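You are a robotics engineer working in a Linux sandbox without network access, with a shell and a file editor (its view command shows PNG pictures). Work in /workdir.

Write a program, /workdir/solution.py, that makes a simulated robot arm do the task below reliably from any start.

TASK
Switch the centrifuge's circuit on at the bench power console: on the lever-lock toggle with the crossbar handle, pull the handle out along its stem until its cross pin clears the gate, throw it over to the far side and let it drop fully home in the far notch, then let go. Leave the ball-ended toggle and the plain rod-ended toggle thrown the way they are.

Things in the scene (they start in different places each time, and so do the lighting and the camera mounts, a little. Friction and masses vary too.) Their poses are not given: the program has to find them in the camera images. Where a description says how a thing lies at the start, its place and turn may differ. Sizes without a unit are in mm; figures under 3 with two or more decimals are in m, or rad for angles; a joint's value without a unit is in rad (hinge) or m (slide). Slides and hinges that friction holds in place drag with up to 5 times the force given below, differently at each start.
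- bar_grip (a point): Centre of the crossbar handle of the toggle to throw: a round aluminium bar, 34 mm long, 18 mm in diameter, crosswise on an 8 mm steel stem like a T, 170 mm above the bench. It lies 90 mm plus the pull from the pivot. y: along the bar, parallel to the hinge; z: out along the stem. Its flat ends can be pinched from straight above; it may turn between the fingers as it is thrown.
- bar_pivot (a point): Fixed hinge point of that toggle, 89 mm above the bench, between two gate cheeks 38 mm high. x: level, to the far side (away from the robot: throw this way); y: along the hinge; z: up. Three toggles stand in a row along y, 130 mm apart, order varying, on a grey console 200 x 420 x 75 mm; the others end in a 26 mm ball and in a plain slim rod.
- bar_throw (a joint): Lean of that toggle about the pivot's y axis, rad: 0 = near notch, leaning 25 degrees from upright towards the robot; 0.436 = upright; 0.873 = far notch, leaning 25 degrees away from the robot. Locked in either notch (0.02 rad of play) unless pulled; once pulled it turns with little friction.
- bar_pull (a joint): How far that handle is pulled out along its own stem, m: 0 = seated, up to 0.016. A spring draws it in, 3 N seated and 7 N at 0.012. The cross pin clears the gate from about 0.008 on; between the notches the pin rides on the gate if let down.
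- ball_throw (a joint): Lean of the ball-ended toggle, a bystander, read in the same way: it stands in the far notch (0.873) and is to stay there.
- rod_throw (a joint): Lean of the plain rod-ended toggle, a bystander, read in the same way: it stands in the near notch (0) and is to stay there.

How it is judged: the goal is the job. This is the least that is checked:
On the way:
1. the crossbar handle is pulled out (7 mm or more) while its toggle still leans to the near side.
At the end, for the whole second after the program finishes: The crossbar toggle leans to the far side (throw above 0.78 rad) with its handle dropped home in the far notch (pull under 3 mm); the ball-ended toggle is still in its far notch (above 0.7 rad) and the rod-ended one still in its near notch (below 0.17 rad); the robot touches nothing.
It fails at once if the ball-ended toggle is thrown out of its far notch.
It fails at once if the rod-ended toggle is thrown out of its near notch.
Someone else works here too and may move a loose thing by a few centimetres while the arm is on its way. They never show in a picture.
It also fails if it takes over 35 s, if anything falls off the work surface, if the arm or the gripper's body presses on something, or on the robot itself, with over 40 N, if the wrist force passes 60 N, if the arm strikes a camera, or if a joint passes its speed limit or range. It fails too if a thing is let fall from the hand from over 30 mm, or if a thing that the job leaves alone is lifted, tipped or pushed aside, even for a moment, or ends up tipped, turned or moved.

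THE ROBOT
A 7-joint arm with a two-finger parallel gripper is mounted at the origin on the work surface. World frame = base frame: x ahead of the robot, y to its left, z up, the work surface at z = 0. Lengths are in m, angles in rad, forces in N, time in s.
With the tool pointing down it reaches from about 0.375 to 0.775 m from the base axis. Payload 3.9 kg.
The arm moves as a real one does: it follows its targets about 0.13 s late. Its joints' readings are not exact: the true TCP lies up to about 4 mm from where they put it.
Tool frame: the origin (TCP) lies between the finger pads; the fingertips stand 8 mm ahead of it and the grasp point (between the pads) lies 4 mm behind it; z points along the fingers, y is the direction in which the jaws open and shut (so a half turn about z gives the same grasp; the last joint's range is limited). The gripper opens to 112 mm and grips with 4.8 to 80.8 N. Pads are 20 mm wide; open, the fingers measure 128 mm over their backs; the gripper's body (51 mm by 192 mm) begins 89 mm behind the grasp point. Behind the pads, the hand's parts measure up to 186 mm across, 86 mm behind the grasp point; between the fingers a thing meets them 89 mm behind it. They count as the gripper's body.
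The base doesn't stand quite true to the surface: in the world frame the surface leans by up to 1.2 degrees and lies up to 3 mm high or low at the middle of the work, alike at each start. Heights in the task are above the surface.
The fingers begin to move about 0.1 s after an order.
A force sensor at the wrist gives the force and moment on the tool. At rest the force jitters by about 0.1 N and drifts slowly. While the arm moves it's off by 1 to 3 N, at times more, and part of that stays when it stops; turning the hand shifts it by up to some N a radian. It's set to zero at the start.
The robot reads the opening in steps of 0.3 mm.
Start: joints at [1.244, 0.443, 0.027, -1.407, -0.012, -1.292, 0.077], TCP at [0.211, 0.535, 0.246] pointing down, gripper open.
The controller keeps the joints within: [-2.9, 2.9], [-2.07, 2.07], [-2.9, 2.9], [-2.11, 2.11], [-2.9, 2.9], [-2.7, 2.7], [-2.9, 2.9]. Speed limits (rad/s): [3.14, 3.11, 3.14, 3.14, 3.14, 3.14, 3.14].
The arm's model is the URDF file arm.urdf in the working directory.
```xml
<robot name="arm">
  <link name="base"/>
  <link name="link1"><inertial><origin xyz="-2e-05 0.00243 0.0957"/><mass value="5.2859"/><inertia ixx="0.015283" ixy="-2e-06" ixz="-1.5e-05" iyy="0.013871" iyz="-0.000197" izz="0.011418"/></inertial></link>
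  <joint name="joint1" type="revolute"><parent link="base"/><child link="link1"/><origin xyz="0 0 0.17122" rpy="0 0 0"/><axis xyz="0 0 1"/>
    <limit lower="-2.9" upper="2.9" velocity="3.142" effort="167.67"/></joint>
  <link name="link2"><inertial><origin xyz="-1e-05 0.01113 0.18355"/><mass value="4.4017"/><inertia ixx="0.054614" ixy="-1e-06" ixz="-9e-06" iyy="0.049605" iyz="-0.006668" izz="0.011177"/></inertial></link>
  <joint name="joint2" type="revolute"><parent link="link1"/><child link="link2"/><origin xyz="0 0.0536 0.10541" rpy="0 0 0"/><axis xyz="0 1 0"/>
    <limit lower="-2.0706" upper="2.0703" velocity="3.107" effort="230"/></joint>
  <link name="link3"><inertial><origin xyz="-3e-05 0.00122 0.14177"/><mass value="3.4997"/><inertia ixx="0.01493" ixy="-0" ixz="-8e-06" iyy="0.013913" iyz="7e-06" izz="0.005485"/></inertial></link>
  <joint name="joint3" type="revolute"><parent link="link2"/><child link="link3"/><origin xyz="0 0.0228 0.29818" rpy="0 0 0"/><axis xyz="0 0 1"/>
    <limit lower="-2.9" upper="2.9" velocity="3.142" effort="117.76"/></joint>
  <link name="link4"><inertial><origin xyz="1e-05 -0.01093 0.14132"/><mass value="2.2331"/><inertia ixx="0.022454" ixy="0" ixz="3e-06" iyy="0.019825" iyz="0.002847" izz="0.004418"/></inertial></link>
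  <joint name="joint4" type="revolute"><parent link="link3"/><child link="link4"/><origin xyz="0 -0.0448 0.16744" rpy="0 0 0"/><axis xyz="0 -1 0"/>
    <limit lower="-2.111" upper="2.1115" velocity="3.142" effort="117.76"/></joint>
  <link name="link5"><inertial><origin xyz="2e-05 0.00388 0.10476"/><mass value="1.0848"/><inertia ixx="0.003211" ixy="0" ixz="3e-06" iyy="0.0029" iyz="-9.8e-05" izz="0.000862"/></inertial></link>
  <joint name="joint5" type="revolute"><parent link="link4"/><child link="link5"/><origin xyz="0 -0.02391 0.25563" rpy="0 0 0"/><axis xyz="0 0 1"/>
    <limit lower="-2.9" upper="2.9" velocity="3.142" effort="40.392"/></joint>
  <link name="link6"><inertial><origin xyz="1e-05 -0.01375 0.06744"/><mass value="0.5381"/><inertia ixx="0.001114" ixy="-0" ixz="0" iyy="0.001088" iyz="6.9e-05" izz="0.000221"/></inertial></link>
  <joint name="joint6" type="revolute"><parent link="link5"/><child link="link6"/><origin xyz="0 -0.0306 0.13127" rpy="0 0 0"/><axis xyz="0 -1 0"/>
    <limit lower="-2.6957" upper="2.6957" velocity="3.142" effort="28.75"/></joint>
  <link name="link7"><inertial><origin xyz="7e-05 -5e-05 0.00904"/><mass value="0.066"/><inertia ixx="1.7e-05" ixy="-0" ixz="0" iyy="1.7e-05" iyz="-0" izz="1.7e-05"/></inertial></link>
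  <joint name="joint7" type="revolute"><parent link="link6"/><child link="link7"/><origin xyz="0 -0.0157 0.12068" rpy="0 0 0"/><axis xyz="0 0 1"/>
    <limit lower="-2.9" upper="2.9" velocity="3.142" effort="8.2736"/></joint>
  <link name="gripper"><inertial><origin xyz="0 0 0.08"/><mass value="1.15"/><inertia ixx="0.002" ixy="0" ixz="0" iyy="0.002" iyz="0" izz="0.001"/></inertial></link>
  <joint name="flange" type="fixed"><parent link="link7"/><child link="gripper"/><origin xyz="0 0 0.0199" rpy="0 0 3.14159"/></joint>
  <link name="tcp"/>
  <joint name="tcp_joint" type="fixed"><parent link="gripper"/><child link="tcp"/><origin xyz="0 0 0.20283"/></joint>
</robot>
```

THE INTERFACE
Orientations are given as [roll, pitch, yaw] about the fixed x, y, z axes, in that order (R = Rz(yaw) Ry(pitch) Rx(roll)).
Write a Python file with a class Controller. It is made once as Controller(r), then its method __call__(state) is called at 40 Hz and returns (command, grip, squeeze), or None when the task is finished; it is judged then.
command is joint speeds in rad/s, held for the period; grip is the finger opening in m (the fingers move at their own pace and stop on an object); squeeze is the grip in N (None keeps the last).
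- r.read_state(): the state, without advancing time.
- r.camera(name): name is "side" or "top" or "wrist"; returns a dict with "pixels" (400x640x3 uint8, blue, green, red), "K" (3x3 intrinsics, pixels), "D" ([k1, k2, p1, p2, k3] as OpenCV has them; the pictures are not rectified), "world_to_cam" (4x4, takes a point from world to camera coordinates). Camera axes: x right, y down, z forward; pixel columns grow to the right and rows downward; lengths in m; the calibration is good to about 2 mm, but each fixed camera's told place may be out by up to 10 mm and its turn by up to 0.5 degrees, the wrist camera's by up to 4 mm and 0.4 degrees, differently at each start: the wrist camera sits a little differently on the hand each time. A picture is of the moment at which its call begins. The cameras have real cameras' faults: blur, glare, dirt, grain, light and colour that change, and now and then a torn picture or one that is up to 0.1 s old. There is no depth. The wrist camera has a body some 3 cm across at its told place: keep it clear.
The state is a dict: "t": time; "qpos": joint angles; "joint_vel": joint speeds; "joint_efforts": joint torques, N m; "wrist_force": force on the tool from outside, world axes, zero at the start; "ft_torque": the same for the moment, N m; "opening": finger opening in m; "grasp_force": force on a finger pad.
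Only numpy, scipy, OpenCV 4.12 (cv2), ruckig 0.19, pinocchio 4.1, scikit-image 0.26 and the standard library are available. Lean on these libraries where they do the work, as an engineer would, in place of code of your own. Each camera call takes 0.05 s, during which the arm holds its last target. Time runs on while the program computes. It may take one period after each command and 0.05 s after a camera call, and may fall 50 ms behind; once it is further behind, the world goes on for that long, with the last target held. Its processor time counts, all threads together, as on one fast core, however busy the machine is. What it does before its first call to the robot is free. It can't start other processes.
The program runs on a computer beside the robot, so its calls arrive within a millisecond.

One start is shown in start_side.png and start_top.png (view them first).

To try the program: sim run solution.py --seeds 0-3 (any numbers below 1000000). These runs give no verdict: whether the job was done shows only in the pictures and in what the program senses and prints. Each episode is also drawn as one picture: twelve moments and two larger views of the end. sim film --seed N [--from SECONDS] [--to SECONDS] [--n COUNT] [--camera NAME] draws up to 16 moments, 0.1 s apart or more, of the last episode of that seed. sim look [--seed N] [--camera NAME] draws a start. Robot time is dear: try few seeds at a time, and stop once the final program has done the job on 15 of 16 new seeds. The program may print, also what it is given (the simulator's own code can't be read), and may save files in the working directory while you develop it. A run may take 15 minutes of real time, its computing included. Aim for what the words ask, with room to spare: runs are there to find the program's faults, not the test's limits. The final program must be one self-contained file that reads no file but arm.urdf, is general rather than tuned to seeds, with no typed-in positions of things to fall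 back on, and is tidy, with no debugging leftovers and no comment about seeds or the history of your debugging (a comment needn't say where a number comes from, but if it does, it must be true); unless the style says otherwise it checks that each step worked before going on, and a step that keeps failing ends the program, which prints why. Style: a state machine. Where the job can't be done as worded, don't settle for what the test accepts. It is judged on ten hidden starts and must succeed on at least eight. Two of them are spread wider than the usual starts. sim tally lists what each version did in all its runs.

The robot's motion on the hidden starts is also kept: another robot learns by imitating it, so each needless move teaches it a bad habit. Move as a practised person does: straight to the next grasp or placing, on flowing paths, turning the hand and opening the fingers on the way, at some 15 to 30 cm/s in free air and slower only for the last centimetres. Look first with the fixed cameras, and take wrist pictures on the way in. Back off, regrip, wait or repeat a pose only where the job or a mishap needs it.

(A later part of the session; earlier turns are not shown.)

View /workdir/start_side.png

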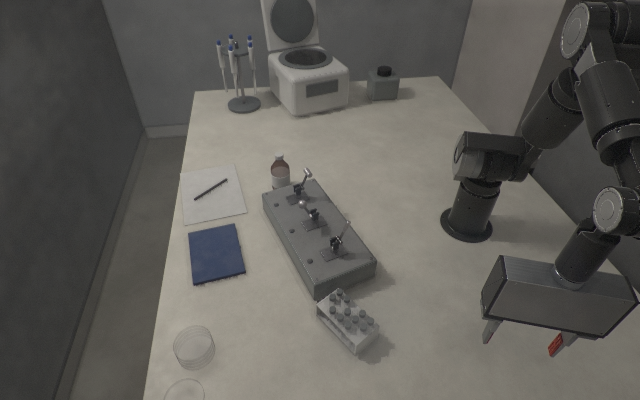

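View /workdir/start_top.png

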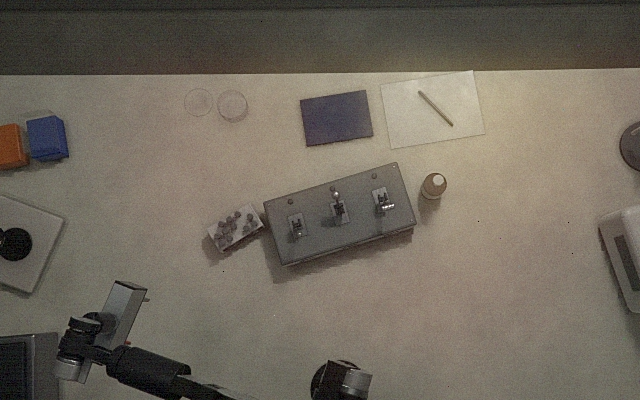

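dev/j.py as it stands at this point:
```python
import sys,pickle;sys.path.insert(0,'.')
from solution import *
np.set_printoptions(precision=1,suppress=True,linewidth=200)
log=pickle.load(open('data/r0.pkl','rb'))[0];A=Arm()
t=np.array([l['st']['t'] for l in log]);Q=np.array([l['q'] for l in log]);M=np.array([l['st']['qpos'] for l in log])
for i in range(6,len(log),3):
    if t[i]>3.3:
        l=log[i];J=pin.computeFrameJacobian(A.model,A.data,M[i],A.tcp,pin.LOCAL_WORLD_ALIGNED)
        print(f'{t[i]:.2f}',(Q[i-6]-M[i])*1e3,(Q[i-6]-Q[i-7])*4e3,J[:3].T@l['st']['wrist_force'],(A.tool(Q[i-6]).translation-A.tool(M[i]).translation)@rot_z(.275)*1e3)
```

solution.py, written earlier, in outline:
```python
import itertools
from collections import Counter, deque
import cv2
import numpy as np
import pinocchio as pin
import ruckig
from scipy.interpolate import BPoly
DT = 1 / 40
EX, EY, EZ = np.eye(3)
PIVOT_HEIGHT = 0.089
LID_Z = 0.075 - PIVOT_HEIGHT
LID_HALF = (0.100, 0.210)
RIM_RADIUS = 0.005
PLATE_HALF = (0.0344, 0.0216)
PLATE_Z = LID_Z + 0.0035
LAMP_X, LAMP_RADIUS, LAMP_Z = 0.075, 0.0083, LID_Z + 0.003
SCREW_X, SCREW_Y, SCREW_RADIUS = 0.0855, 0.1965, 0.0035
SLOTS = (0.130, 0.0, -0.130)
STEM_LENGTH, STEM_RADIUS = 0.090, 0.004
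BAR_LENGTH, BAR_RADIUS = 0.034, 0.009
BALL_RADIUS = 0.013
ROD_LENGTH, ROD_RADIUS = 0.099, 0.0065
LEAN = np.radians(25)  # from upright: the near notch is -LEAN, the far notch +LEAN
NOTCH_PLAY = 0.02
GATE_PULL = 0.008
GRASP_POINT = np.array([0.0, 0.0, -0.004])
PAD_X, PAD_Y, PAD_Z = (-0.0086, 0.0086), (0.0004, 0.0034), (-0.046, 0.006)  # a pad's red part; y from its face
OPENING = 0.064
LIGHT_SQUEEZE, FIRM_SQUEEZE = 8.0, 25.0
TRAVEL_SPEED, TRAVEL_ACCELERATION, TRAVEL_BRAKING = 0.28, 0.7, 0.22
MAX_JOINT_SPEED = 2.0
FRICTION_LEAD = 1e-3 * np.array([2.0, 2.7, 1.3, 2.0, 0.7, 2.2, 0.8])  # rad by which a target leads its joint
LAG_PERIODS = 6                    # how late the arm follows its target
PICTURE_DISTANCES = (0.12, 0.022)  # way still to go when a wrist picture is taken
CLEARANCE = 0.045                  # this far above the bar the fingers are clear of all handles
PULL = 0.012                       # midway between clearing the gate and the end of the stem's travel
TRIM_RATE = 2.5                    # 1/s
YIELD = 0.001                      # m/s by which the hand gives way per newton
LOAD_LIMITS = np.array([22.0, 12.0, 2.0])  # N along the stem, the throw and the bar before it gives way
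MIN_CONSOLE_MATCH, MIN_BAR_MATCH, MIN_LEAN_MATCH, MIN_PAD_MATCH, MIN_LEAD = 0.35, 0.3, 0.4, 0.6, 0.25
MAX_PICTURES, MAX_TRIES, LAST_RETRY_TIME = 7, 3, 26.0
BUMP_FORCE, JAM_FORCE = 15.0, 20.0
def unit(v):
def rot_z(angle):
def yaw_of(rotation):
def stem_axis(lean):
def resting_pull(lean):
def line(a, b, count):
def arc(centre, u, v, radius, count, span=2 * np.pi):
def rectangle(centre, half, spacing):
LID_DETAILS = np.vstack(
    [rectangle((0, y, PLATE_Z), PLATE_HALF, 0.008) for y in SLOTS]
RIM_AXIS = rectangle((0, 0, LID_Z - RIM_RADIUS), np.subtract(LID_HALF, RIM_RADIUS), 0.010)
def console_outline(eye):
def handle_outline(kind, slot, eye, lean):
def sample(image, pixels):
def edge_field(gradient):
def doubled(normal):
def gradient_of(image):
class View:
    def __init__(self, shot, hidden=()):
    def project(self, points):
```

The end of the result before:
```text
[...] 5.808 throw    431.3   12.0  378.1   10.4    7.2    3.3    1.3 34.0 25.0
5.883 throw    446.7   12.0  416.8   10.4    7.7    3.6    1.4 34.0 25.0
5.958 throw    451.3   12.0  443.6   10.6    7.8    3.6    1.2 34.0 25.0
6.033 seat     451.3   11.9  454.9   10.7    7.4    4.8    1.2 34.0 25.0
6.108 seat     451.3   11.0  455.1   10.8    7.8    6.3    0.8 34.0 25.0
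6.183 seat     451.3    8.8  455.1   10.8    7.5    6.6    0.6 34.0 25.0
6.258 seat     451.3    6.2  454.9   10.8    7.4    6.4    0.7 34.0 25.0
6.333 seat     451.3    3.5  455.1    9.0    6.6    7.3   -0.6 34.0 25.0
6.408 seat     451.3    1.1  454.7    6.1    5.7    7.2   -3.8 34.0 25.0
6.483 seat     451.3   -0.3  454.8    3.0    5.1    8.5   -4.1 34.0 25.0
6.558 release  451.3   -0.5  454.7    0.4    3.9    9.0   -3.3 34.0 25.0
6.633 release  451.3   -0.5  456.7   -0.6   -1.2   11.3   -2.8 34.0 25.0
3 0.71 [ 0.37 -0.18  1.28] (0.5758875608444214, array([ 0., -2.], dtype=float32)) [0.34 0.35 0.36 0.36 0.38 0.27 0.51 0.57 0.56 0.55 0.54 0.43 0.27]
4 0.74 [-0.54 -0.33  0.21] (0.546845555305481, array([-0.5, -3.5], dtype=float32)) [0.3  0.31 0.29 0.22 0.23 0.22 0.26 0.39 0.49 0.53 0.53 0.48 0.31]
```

```bash
cd /workdir; cat > dev/j.py <<'E'
import sys,pickle;sys.path.insert(0,'.')
from solution import *
np.set_printoptions(precision=1,suppress=True,linewidth=200,sign=' ',floatmode='fixed')
for s in sys.argv[1:]:
  log,_,_,con,slot=pickle.load(open(f'data/r{s}.pkl','rb'));A=Arm();R=rot_z(yaw_of(con))
  t=np.array([l['st']['t'] for l in log]);Q=np.array([l['q'] for l in log]);M=np.array([l['st']['qpos'] for l in log])
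  g=[l['ph'] for l in log].index('grip');p0=log[g]['pt']
  for i in range(g-22,g+60,2):
        l=log[i];print(f'{t[i]:.2f}',l['ph'][:4],(l['pt']-p0)@R*1e3,(l['gp']-p0)@R*1e3,l['st']['wrist_force']@R,round(l['st']['opening']*1e3),(Q[i-6]-M[i])*1e3)
E
python3 dev/j.py 3 4
```

```text
3.88 appr [-0.4  0.3 25.2] [-1.2  0.6 46.4] [ 0.4 -0.4 -0.0] 64 [-0.1  3.4  2.5  1.4 -0.3 -4.5 -1.3]
3.92 appr [-0.3  0.1 19.6] [-0.4  0.1 38.7] [ 0.8  0.1  0.4] 64 [ 0.3  1.9  1.3  0.7 -0.5 -3.8 -0.7]
3.98 appr [-0.3  0.0 14.6] [-0.2 -0.1 31.3] [ 0.1 -0.8  0.2] 64 [ 0.4  0.6  0.5  1.0 -0.6 -3.2 -0.3]
4.08 appr [-0.2 -0.0 10.2] [-0.4 -0.3 18.9] [-0.3 -0.5 -1.1] 64 [  2.1  -6.1  -2.2   8.2  -3.6 -13.6   2.9]
4.12 appr [-0.2 -0.0  6.7] [-0.6 -0.2 15.0] [ 0.0 -0.2 -0.4] 64 [ 1.7 -4.8 -1.7  5.6 -2.3 -8.7  1.9]
4.17 appr [-0.1 -0.0  4.4] [-0.4 -0.4 11.9] [ 0.4 -0.1 -0.2] 64 [ 1.4 -3.1 -1.1  3.0 -1.3 -5.2  1.1]
4.22 appr [-0.1 -0.0  3.0] [-0.3 -0.6  8.7] [ 0.5 -0.2 -0.1] 64 [ 1.3 -1.9 -0.7  1.4 -0.7 -3.0  0.6]
4.28 appr [-0.1 -0.0  2.1] [-0.3 -0.5  5.7] [ 0.5 -0.3 -0.3] 64 [ 1.3 -1.3 -0.6  0.7 -0.4 -1.7  0.3]
4.33 appr [-0.1 -0.0  1.4] [-0.4 -0.4  3.4] [-0.0 -0.4 -0.8] 64 [ 1.4 -1.4 -0.7  0.7 -0.3 -1.2  0.3]
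4.38 appr [-0.0 -0.0  0.7] [-0.4 -0.4  1.8] [-0.0 -0.5 -0.2] 64 [ 1.6 -1.6 -0.9  0.9 -0.3 -1.3  0.4]
4.42 appr [-0.0  0.0  0.1] [-0.4 -0.5  0.7] [-0.2 -0.2 -0.1] 64 [ 1.7 -1.9 -1.0  1.1 -0.4 -1.8  0.5]
4.47 grip [ 0.0  0.0  0.0] [-0.3 -0.5 -0.1] [-0.1 -0.1  0.2] 64 [ 1.8 -2.0 -1.0  1.2 -0.5 -2.2  0.7]
4.53 grip [ 0.0  0.0  0.0] [-0.3 -0.6 -0.8] [-0.2 -0.3  0.2] 64 [ 1.9 -1.8 -1.0  1.1 -0.5 -2.1  0.8]
4.58 grip [ 0.0  0.0  0.0] [-0.3 -0.5 -1.2] [-0.2 -0.1 -0.1] 64 [ 1.9 -1.7 -1.0  0.9 -0.4 -1.7  0.7]
4.62 grip [ 0.0  0.0  0.0] [-0.3 -0.5 -1.4] [-0.2 -0.2 -0.0] 61 [ 1.9 -1.8 -1.1  1.1 -0.5 -1.9  0.7]
4.67 grip [ 0.0  0.0  0.0] [-0.3 -0.5 -1.5] [-0.3 -0.2  0.1] 56 [ 2.0 -1.9 -1.1  1.1 -0.5 -2.1  0.8]
4.72 grip [ 0.0  0.0  0.0] [-0.3 -0.6 -1.5] [-0.1 -0.2 -0.2] 50 [ 2.0 -1.9 -1.1  1.2 -0.6 -2.2  0.8]
4.78 grip [-0.0 -0.0  0.0] [-0.3 -0.6 -1.5] [-0.2 -0.2 -0.1] 44 [ 2.0 -1.9 -1.1  1.2 -0.6 -2.2  0.8]
4.83 grip [ 0.0 -0.0  0.0] [-0.3 -0.5 -1.5] [-0.2 -0.2  0.1] 38 [ 2.0 -1.9 -1.1  1.2 -0.6 -2.2  0.8]
4.88 grip [ 0.0  0.0  0.0] [-0.3 -0.4 -1.5] [-1.4  1.9  2.3] 34 [ 1.9 -1.8 -1.2  1.2 -0.8 -2.1  0.8]
4.92 pull [-0.0  0.0  0.1] [-0.3 -0.4 -1.5] [-1.6  1.5  2.6] 34 [ 2.0 -1.8 -1.2  1.2 -0.8 -2.1  0.8]
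4.97 pull [-0.2  0.0  0.5] [-0.3 -0.4 -1.5] [-1.6  1.4  2.8] 34 [ 2.0 -1.8 -1.2  1.2 -0.8 -2.1  0.8]
5.03 pull [-0.7  0.0  1.5] [-0.3 -0.4 -1.5] [-1.6  1.3  2.6] 34 [ 2.0 -1.8 -1.2  1.2 -0.8 -2.1  0.8]
5.08 pull [-1.4  0.0  3.1] [-0.3 -0.4 -1.5] [-1.5  1.2  2.6] 34 [ 2.0 -1.9 -1.2  1.2 -0.8 -2.2  0.8]
5.12 pull [-2.3  0.0  4.9] [-0.3 -0.4 -1.5] [-0.9  1.0  2.2] 34 [ 2.2 -2.6 -1.5  1.2 -1.1 -2.7  0.8]
5.17 pull [-3.3  0.0  7.0] [-0.4 -0.3 -1.3] [ 1.5 -1.8 -4.3] 34 [ 2.5 -3.9 -2.3  1.3 -1.8 -4.1  0.8]
5.22 pull [-4.2 -0.0  9.0] [-0.8 -0.2 -0.3] [ 1.0 -5.6 -5.3] 34 [ 3.1 -4.6 -3.2  1.5 -2.5 -5.0  0.9]
5.28 pull [-5.1 -0.1 10.8] [-1.8 -0.3  1.7] [ 3.4 -3.6 -5.2] 34 [ 3.7 -4.2 -3.5  1.6 -2.5 -4.8  1.0]
5.33 pull [-5.5 -0.2 11.8] [-3.1 -0.3  4.2] [ 4.4 -3.5 -5.3] 34 [ 4.0 -3.0 -3.1  1.9 -2.7 -3.9  1.2]
5.38 pull [-5.7 -0.3 12.2] [-4.4 -0.3  6.9] [ 4.5 -3.3 -6.0] 34 [ 3.6 -1.8 -2.4  2.2 -2.5 -3.3  1.3]
5.42 pull [-5.7 -0.3 12.2] [-5.3 -0.3  9.1] [ 3.7 -3.2 -6.7] 34 [ 3.0 -0.8 -1.9  2.7 -2.5 -3.3  1.2]
5.47 thro [-5.5 -0.4 12.1] [-5.9 -0.3 10.4] [ 3.5 -3.3 -8.0] 34 [ 2.7 -0.1 -1.7  2.9 -2.3 -3.2  1.2]
5.53 thro [-5.0 -0.4 12.1] [-6.2 -0.3 11.3] [ 3.0 -3.3 -8.5] 34 [ 2.3  0.4 -1.4  2.4 -1.7 -1.8  1.2]
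5.58 thro [-3.9 -0.5 12.3] [-6.2 -0.3 11.8] [ 2.7 -3.4 -8.9] 34 [ 1.9  0.6 -1.0  1.5 -1.1 -0.4  1.0]
5.62 thro [-2.0 -0.6 12.7] [-6.0 -0.3 12.3] [ 1.8 -3.3 -9.7] 34 [ 1.7  0.9 -0.9  0.3 -0.6  1.3  0.1]
5.67 thro [ 0.7 -0.6 13.3] [-5.7 -0.3 13.0] [  0.3  -3.1 -10.4] 34 [ 1.4  1.7 -0.4 -0.6 -0.0  3.4 -0.6]
5.72 thro [ 4.1 -0.6 14.0] [-4.7 -0.2 14.2] [ -0.2  -1.4 -10.9] 34 [ 1.0  3.0  0.3 -1.2  0.1  5.4 -0.8]
5.78 thro [ 8.3 -0.6 14.8] [-2.9 -0.3 15.1] [  2.4   1.6 -15.5] 34 [ 0.4  3.3  1.3 -1.7 -0.0  5.9 -0.8]
5.83 thro [13.3 -0.6 15.6] [-0.4 -0.3 15.8] [ -1.1   0.9 -10.0] 34 [-0.3  2.8  2.1 -2.4  0.3  7.4 -1.3]
5.88 thro [18.8 -0.6 16.4] [ 3.6 -0.2 16.6] [-2.0  1.1 -9.8] 34 [-1.1  2.0  2.3 -3.4  0.5  7.4 -1.7]
5.92 thro [24.5 -0.6 17.0] [ 8.7 -0.0 17.1] [-2.7 -0.3 -9.4] 34 [-2.1  1.0  1.9 -4.4  0.8  6.5 -2.0]
3.08 appr [  1.4   0.3  32.0] [-0.7 -1.0 53.7] [ 0.9  0.1 -0.2] 64 [ 2.0  4.5  4.0  3.5 -0.6 -4.9 -2.6]
3.13 appr [  1.5   0.2  26.4] [ 1.5 -1.4 46.0] [ 0.9  1.1  0.7] 64 [ 2.1  2.4  2.4  1.2 -0.7 -4.6 -1.9]
3.18 appr [  1.5   0.1  21.4] [ 2.0 -1.2 38.5] [ 1.2  0.2  0.3] 64 [ 2.1  0.7  1.2  0.5 -0.8 -3.7 -1.1]
3.28 appr [  1.5   0.1  16.8] [ 1.7 -0.7 25.9] [ 0.7  0.4 -0.7] 64 [  2.0  -5.7  -0.6   8.0  -2.7 -13.9   1.7]
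3.33 appr [  1.1   0.0  12.7] [ 1.4 -0.4 21.9] [ 0.5  0.2  0.1] 64 [ 1.6 -4.4 -0.7  5.3 -1.9 -8.8  1.2]
3.38 appr [ 0.7  0.0  9.2] [ 1.7 -0.4 18.7] [ 1.0  0.7  0.4] 64 [ 1.3 -2.8 -0.6  3.0 -1.2 -5.6  1.0]
3.43 appr [ 0.3  0.0  6.2] [ 1.7 -0.3 15.2] [ 1.0 -0.2  0.1] 64 [ 1.1 -1.5 -0.5  2.0 -0.8 -4.1  1.0]
3.48 appr [ 0.0  0.0  3.8] [ 1.4 -0.2 11.4] [ 0.6  0.7 -0.0] 64 [ 1.0 -1.2 -0.6  1.5 -0.7 -3.2  1.0]
3.53 appr [-0.0  0.0  2.0] [ 0.8 -0.1  7.9] [ 0.3  0.7  0.0] 64 [ 1.0 -1.3 -0.8  1.3 -0.6 -2.5  0.8]
3.58 appr [-0.0  0.0  0.8] [ 0.3 -0.0  4.8] [ 0.4  0.7  0.2] 64 [ 1.0 -1.6 -0.9  1.0 -0.6 -2.0  0.5]
3.63 appr [-0.0  0.0  0.1] [-0.0 -0.1  2.3] [ 0.4  0.6 -0.4] 64 [ 1.3 -1.8 -1.1  0.7 -0.6 -1.5  0.3]
3.68 grip [ 0.0  0.0  0.0] [-0.1 -0.4  0.5] [ 0.2  0.4 -0.3] 64 [ 1.7 -1.8 -1.0  0.9 -0.5 -1.5  0.4]
3.73 grip [ 0.0  0.0  0.0] [-0.2 -0.5 -0.7] [ 0.3  0.3  0.1] 64 [ 1.9 -1.8 -1.0  0.9 -0.4 -1.4  0.5]
3.78 grip [ 0.0  0.0  0.0] [-0.2 -0.6 -1.3] [ 0.2  0.5 -0.1] 64 [ 2.1 -1.8 -1.0  0.9 -0.4 -1.4  0.6]
3.83 grip [ 0.0  0.0  0.0] [-0.2 -0.7 -1.6] [ 0.2  0.6  0.1] 61 [ 2.2 -2.0 -1.1  1.0 -0.5 -1.8  0.6]
3.88 grip [ 0.0  0.0  0.0] [-0.1 -0.7 -1.6] [-0.1  0.6  0.1] 56 [ 2.2 -2.0 -1.1  1.1 -0.5 -2.1  0.7]
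3.93 grip [ 0.0  0.0  0.0] [-0.1 -0.7 -1.6] [ 0.3  0.4  0.2] 50 [ 2.2 -2.0 -1.1  1.1 -0.6 -2.2  0.8]
3.98 grip [ 0.0  0.0  0.0] [-0.1 -0.7 -1.6] [ 0.1  0.5  0.3] 44 [ 2.2 -2.0 -1.1  1.1 -0.6 -2.2  0.8]
4.03 grip [-0.0  0.0  0.0] [-0.1 -0.7 -1.7] [ 0.1  0.5  0.1] 38 [ 2.2 -2.0 -1.1  1.2 -0.6 -2.3  0.8]
4.08 grip [ 0.0  0.0  0.0] [-0.1 -0.4 -1.7] [-1.7  2.5  3.1] 34 [ 2.1 -1.9 -1.2  1.1 -1.0 -2.1  0.7]
4.13 pull [-0.0  0.0  0.1] [-0.1 -0.4 -1.7] [-1.8  1.3  3.9] 34 [ 2.1 -1.9 -1.3  1.2 -1.0 -2.1  0.7]
4.18 pull [-0.2  0.0  0.5] [-0.1 -0.4 -1.7] [-2.0  1.4  4.1] 34 [ 2.2 -1.9 -1.3  1.2 -1.0 -2.1  0.8]
4.23 pull [-0.7  0.0  1.5] [-0.1 -0.4 -1.7] [-1.9  1.4  4.0] 34 [ 2.2 -1.9 -1.3  1.1 -1.1 -2.1  0.8]
4.28 pull [-1.4  0.0  3.1] [-0.1 -0.4 -1.7] [-1.7  1.2  3.8] 34 [ 2.2 -2.0 -1.3  1.1 -1.1 -2.2  0.8]
4.33 pull [-2.3  0.0  4.9] [-0.1 -0.4 -1.7] [-1.1  1.4  3.3] 34 [ 2.4 -2.7 -1.5  1.0 -1.2 -2.7  0.8]
4.38 pull [-3.3  0.0  7.0] [-0.2 -0.4 -1.4] [ 2.3 -0.1 -4.1] 34 [ 2.8 -3.9 -2.1  1.1 -1.6 -4.1  0.9]
4.43 pull [-4.2  0.0  9.0] [-0.9 -0.3 -0.3] [ 3.5 -2.9 -3.9] 34 [ 3.5 -4.4 -2.8  1.4 -2.1 -4.9  1.1]
4.48 pull [-5.0 -0.0 10.7] [-1.8 -0.3  1.8] [ 3.7 -2.6 -4.9] 34 [ 4.2 -4.0 -3.3  1.4 -2.2 -4.4  1.3]
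4.53 pull [-5.5 -0.1 11.7] [-3.0 -0.3  4.5] [ 4.2 -2.2 -5.7] 34 [ 4.1 -2.9 -2.9  1.3 -2.1 -3.2  0.8]
4.58 pull [-5.6 -0.1 12.0] [-4.2 -0.3  7.2] [ 3.8 -1.6 -6.7] 34 [ 3.5 -1.7 -2.3  1.3 -1.8 -2.3  0.6]
4.63 pull [-5.6 -0.1 12.0] [-5.2 -0.3  9.6] [ 3.9 -2.2 -7.2] 34 [ 2.6 -0.7 -1.6  1.5 -1.5 -1.6  0.3]
4.68 thro [-5.4 -0.2 11.8] [-5.9 -0.3 11.2] [ 3.5 -2.7 -8.3] 34 [ 1.7  0.3 -1.0  1.7 -1.0 -1.0  0.0]
4.73 thro [-4.9 -0.2 11.6] [-6.3 -0.2 12.0] [ 3.3 -2.6 -8.2] 34 [ 0.9  1.2 -0.4  1.8 -0.6 -0.4 -0.1]
4.78 thro [-3.7 -0.3 11.7] [-6.3 -0.2 12.2] [ 3.5 -2.8 -8.0] 34 [ 0.4  1.5 -0.1  1.8 -0.3 -0.0 -0.3]
4.83 thro [-1.7 -0.3 12.1] [-6.4 -0.2 12.2] [ 4.6 -2.9 -8.1] 34 [ 0.3  1.9  0.1  1.9 -0.2  0.4 -0.5]
4.88 thro [ 1.0 -0.4 12.8] [-6.4 -0.1 12.5] [ 2.6 -3.6 -9.3] 34 [-0.2  3.0  0.5  2.6 -0.0  1.3 -0.8]
4.93 thro [ 4.5 -0.5 13.5] [-5.9 -0.1 13.4] [ 1.2 -2.9 -9.6] 34 [-1.2  4.3  1.4  2.7  0.6  3.6 -1.0]
4.98 thro [ 8.9 -0.6 14.4] [-4.2  0.2 14.3] [  0.7  -1.1 -11.0] 34 [-2.6  4.5  2.5  1.9  0.4  5.3 -0.9]
5.03 thro [14.0 -0.6 15.2] [-1.3  0.3 15.1] [-0.8 -1.3 -9.6] 34 [-3.1  3.7  3.1  0.4  0.2  7.1 -1.0]
5.08 thro [19.6 -0.6 16.0] [  3.0   0.4  15.7] [-0.5 -1.1 -9.1] 34 [-2.9  2.5  2.6 -1.3 -0.2  7.1 -1.2]
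5.13 thro [25.3 -0.6 16.6] [  8.0   0.4  16.2] [-0.9 -1.1 -8.6] 34 [-2.3  1.2  1.7 -2.7  0.1  7.0 -1.3]
```

```bash
cd /workdir; cat > dev/ident.py <<'E'
import sys,pickle;sys.path.insert(0,'.')
from solution import *
from scipy.optimize import differential_evolution as de
np.set_printoptions(precision=3,suppress=True,linewidth=200)
s=int(sys.argv[1]);A=Arm()
log=pickle.load(open(f'data/r{s}.pkl','rb'))[0][1:-1]
t=np.array([l['st']['t'] for l in log]);Q=np.array([l['q'] for l in log]);M=np.array([l['st']['qpos'] for l in log])
tau=np.array([pin.computeFrameJacobian(A.model,A.data,m,A.tcp,pin.LOCAL_WORLD_ALIGNED)[:3].T@l['st']['wrist_force']*(l['x'] is not None) for m,l in zip(M,log)])
C=Q.copy();ld=np.zeros(7)
if s:
    for i in range(1,len(Q)): ld=np.clip(ld+2*(Q[i]-Q[i-1]),-FRICTION_LEAD,FRICTION_LEAD);C[i]+=ld
h=.005;t0=t[[l['ph'] for l in log].index('grip')]-1.2;T=np.arange(t0,t[-1],h)
kt=np.c_[t[1:]-DT+1e-6,t[1:]].ravel();out=[]
for j in range(7):
    kq=np.c_[np.r_[C[0,j],C[:-2,j]],C[:-1,j]].ravel()*1e3;m=np.interp(T,t,M[:,j])*1e3;ta=np.interp(T,t,tau[:,j])
    def f(x):
        d,tf,ti,im,F,c,td=x;R=np.interp(T[:,None]-d,kt,kq);q=np.full(len(d),m[0]);r=q.copy();I=0*q;E=0*q
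        for k in range(len(T)):
            v=(R[k]-r)/tf;r=r+h*v;e=r-q;I=np.clip(I+h*e/ti,-im,im);u=e+I+c*ta[k]+td*v
            q=q+h*(u-np.clip(u,-F,F))/td
            if k>80:E+=(q-m[k])**2
        return np.sqrt(E/len(T))
    r=de(f,[(0,.14),(.01,.12),(.05,3),(0,10),(0,10),(0,4),(.01,.2)],vectorized=True,updating='deferred',maxiter=80,polish=False,seed=0);print(s,j+1,r.x,round(r.fun,2));out.append(r.x)
np.save(f'data/id{s}.npy',out)
E
for s in 0 3 4; do python3 dev/ident.py $s > /tmp/id$s & done; wait; cat /tmp/id[034]
```

```text
0 1 [0.129 0.013 0.7   1.    3.366 0.002 0.2  ] 1.3
0 2 [0.091 0.048 2.833 0.829 3.952 0.009 0.045] 1.8
0 3 [0.121 0.01  0.734 6.579 2.706 0.001 0.191] 0.83
0 4 [0.067 0.066 0.142 2.662 3.395 1.367 0.057] 0.88
0 5 [0.038 0.024 1.202 8.858 4.935 3.992 0.072] 0.9
0 6 [0.069 0.06  0.254 1.364 2.651 3.995 0.017] 1.29
0 7 [0.083 0.062 2.157 7.172 1.332 2.165 0.2  ] 0.51
3 1 [0.137 0.011 0.554 3.361 3.607 0.002 0.054] 0.69
3 2 [0.052 0.097 0.159 7.19  5.194 0.022 0.15 ] 1.49
3 3 [0.028 0.12  0.399 6.647 3.072 0.015 0.054] 0.93
3 4 [0.026 0.087 0.469 9.982 5.168 1.108 0.032] 1.89
3 5 [0.118 0.011 0.237 2.636 3.618 4.    0.085] 0.7
3 6 [0.051 0.074 0.364 1.832 2.389 3.993 0.026] 1.8
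3 7 [0.017 0.106 0.501 1.763 1.88  2.635 0.056] 0.63
4 1 [0.123 0.011 0.132 4.574 6.078 0.001 0.195] 1.17
4 2 [0.051 0.105 0.138 8.989 5.483 0.001 0.192] 1.49
4 3 [0.132 0.045 1.143 4.05  1.333 2.562 0.193] 1.3
4 4 [0.033 0.097 0.344 9.948 3.512 1.36  0.035] 1.19
4 5 [0.014 0.103 0.439 5.504 2.991 1.569 0.011] 0.72
4 6 [0.064 0.06  0.814 0.851 1.574 4.    0.045] 2.36
4 7 [0.042 0.093 0.475 2.28  1.455 0.654 0.011] 0.57
```

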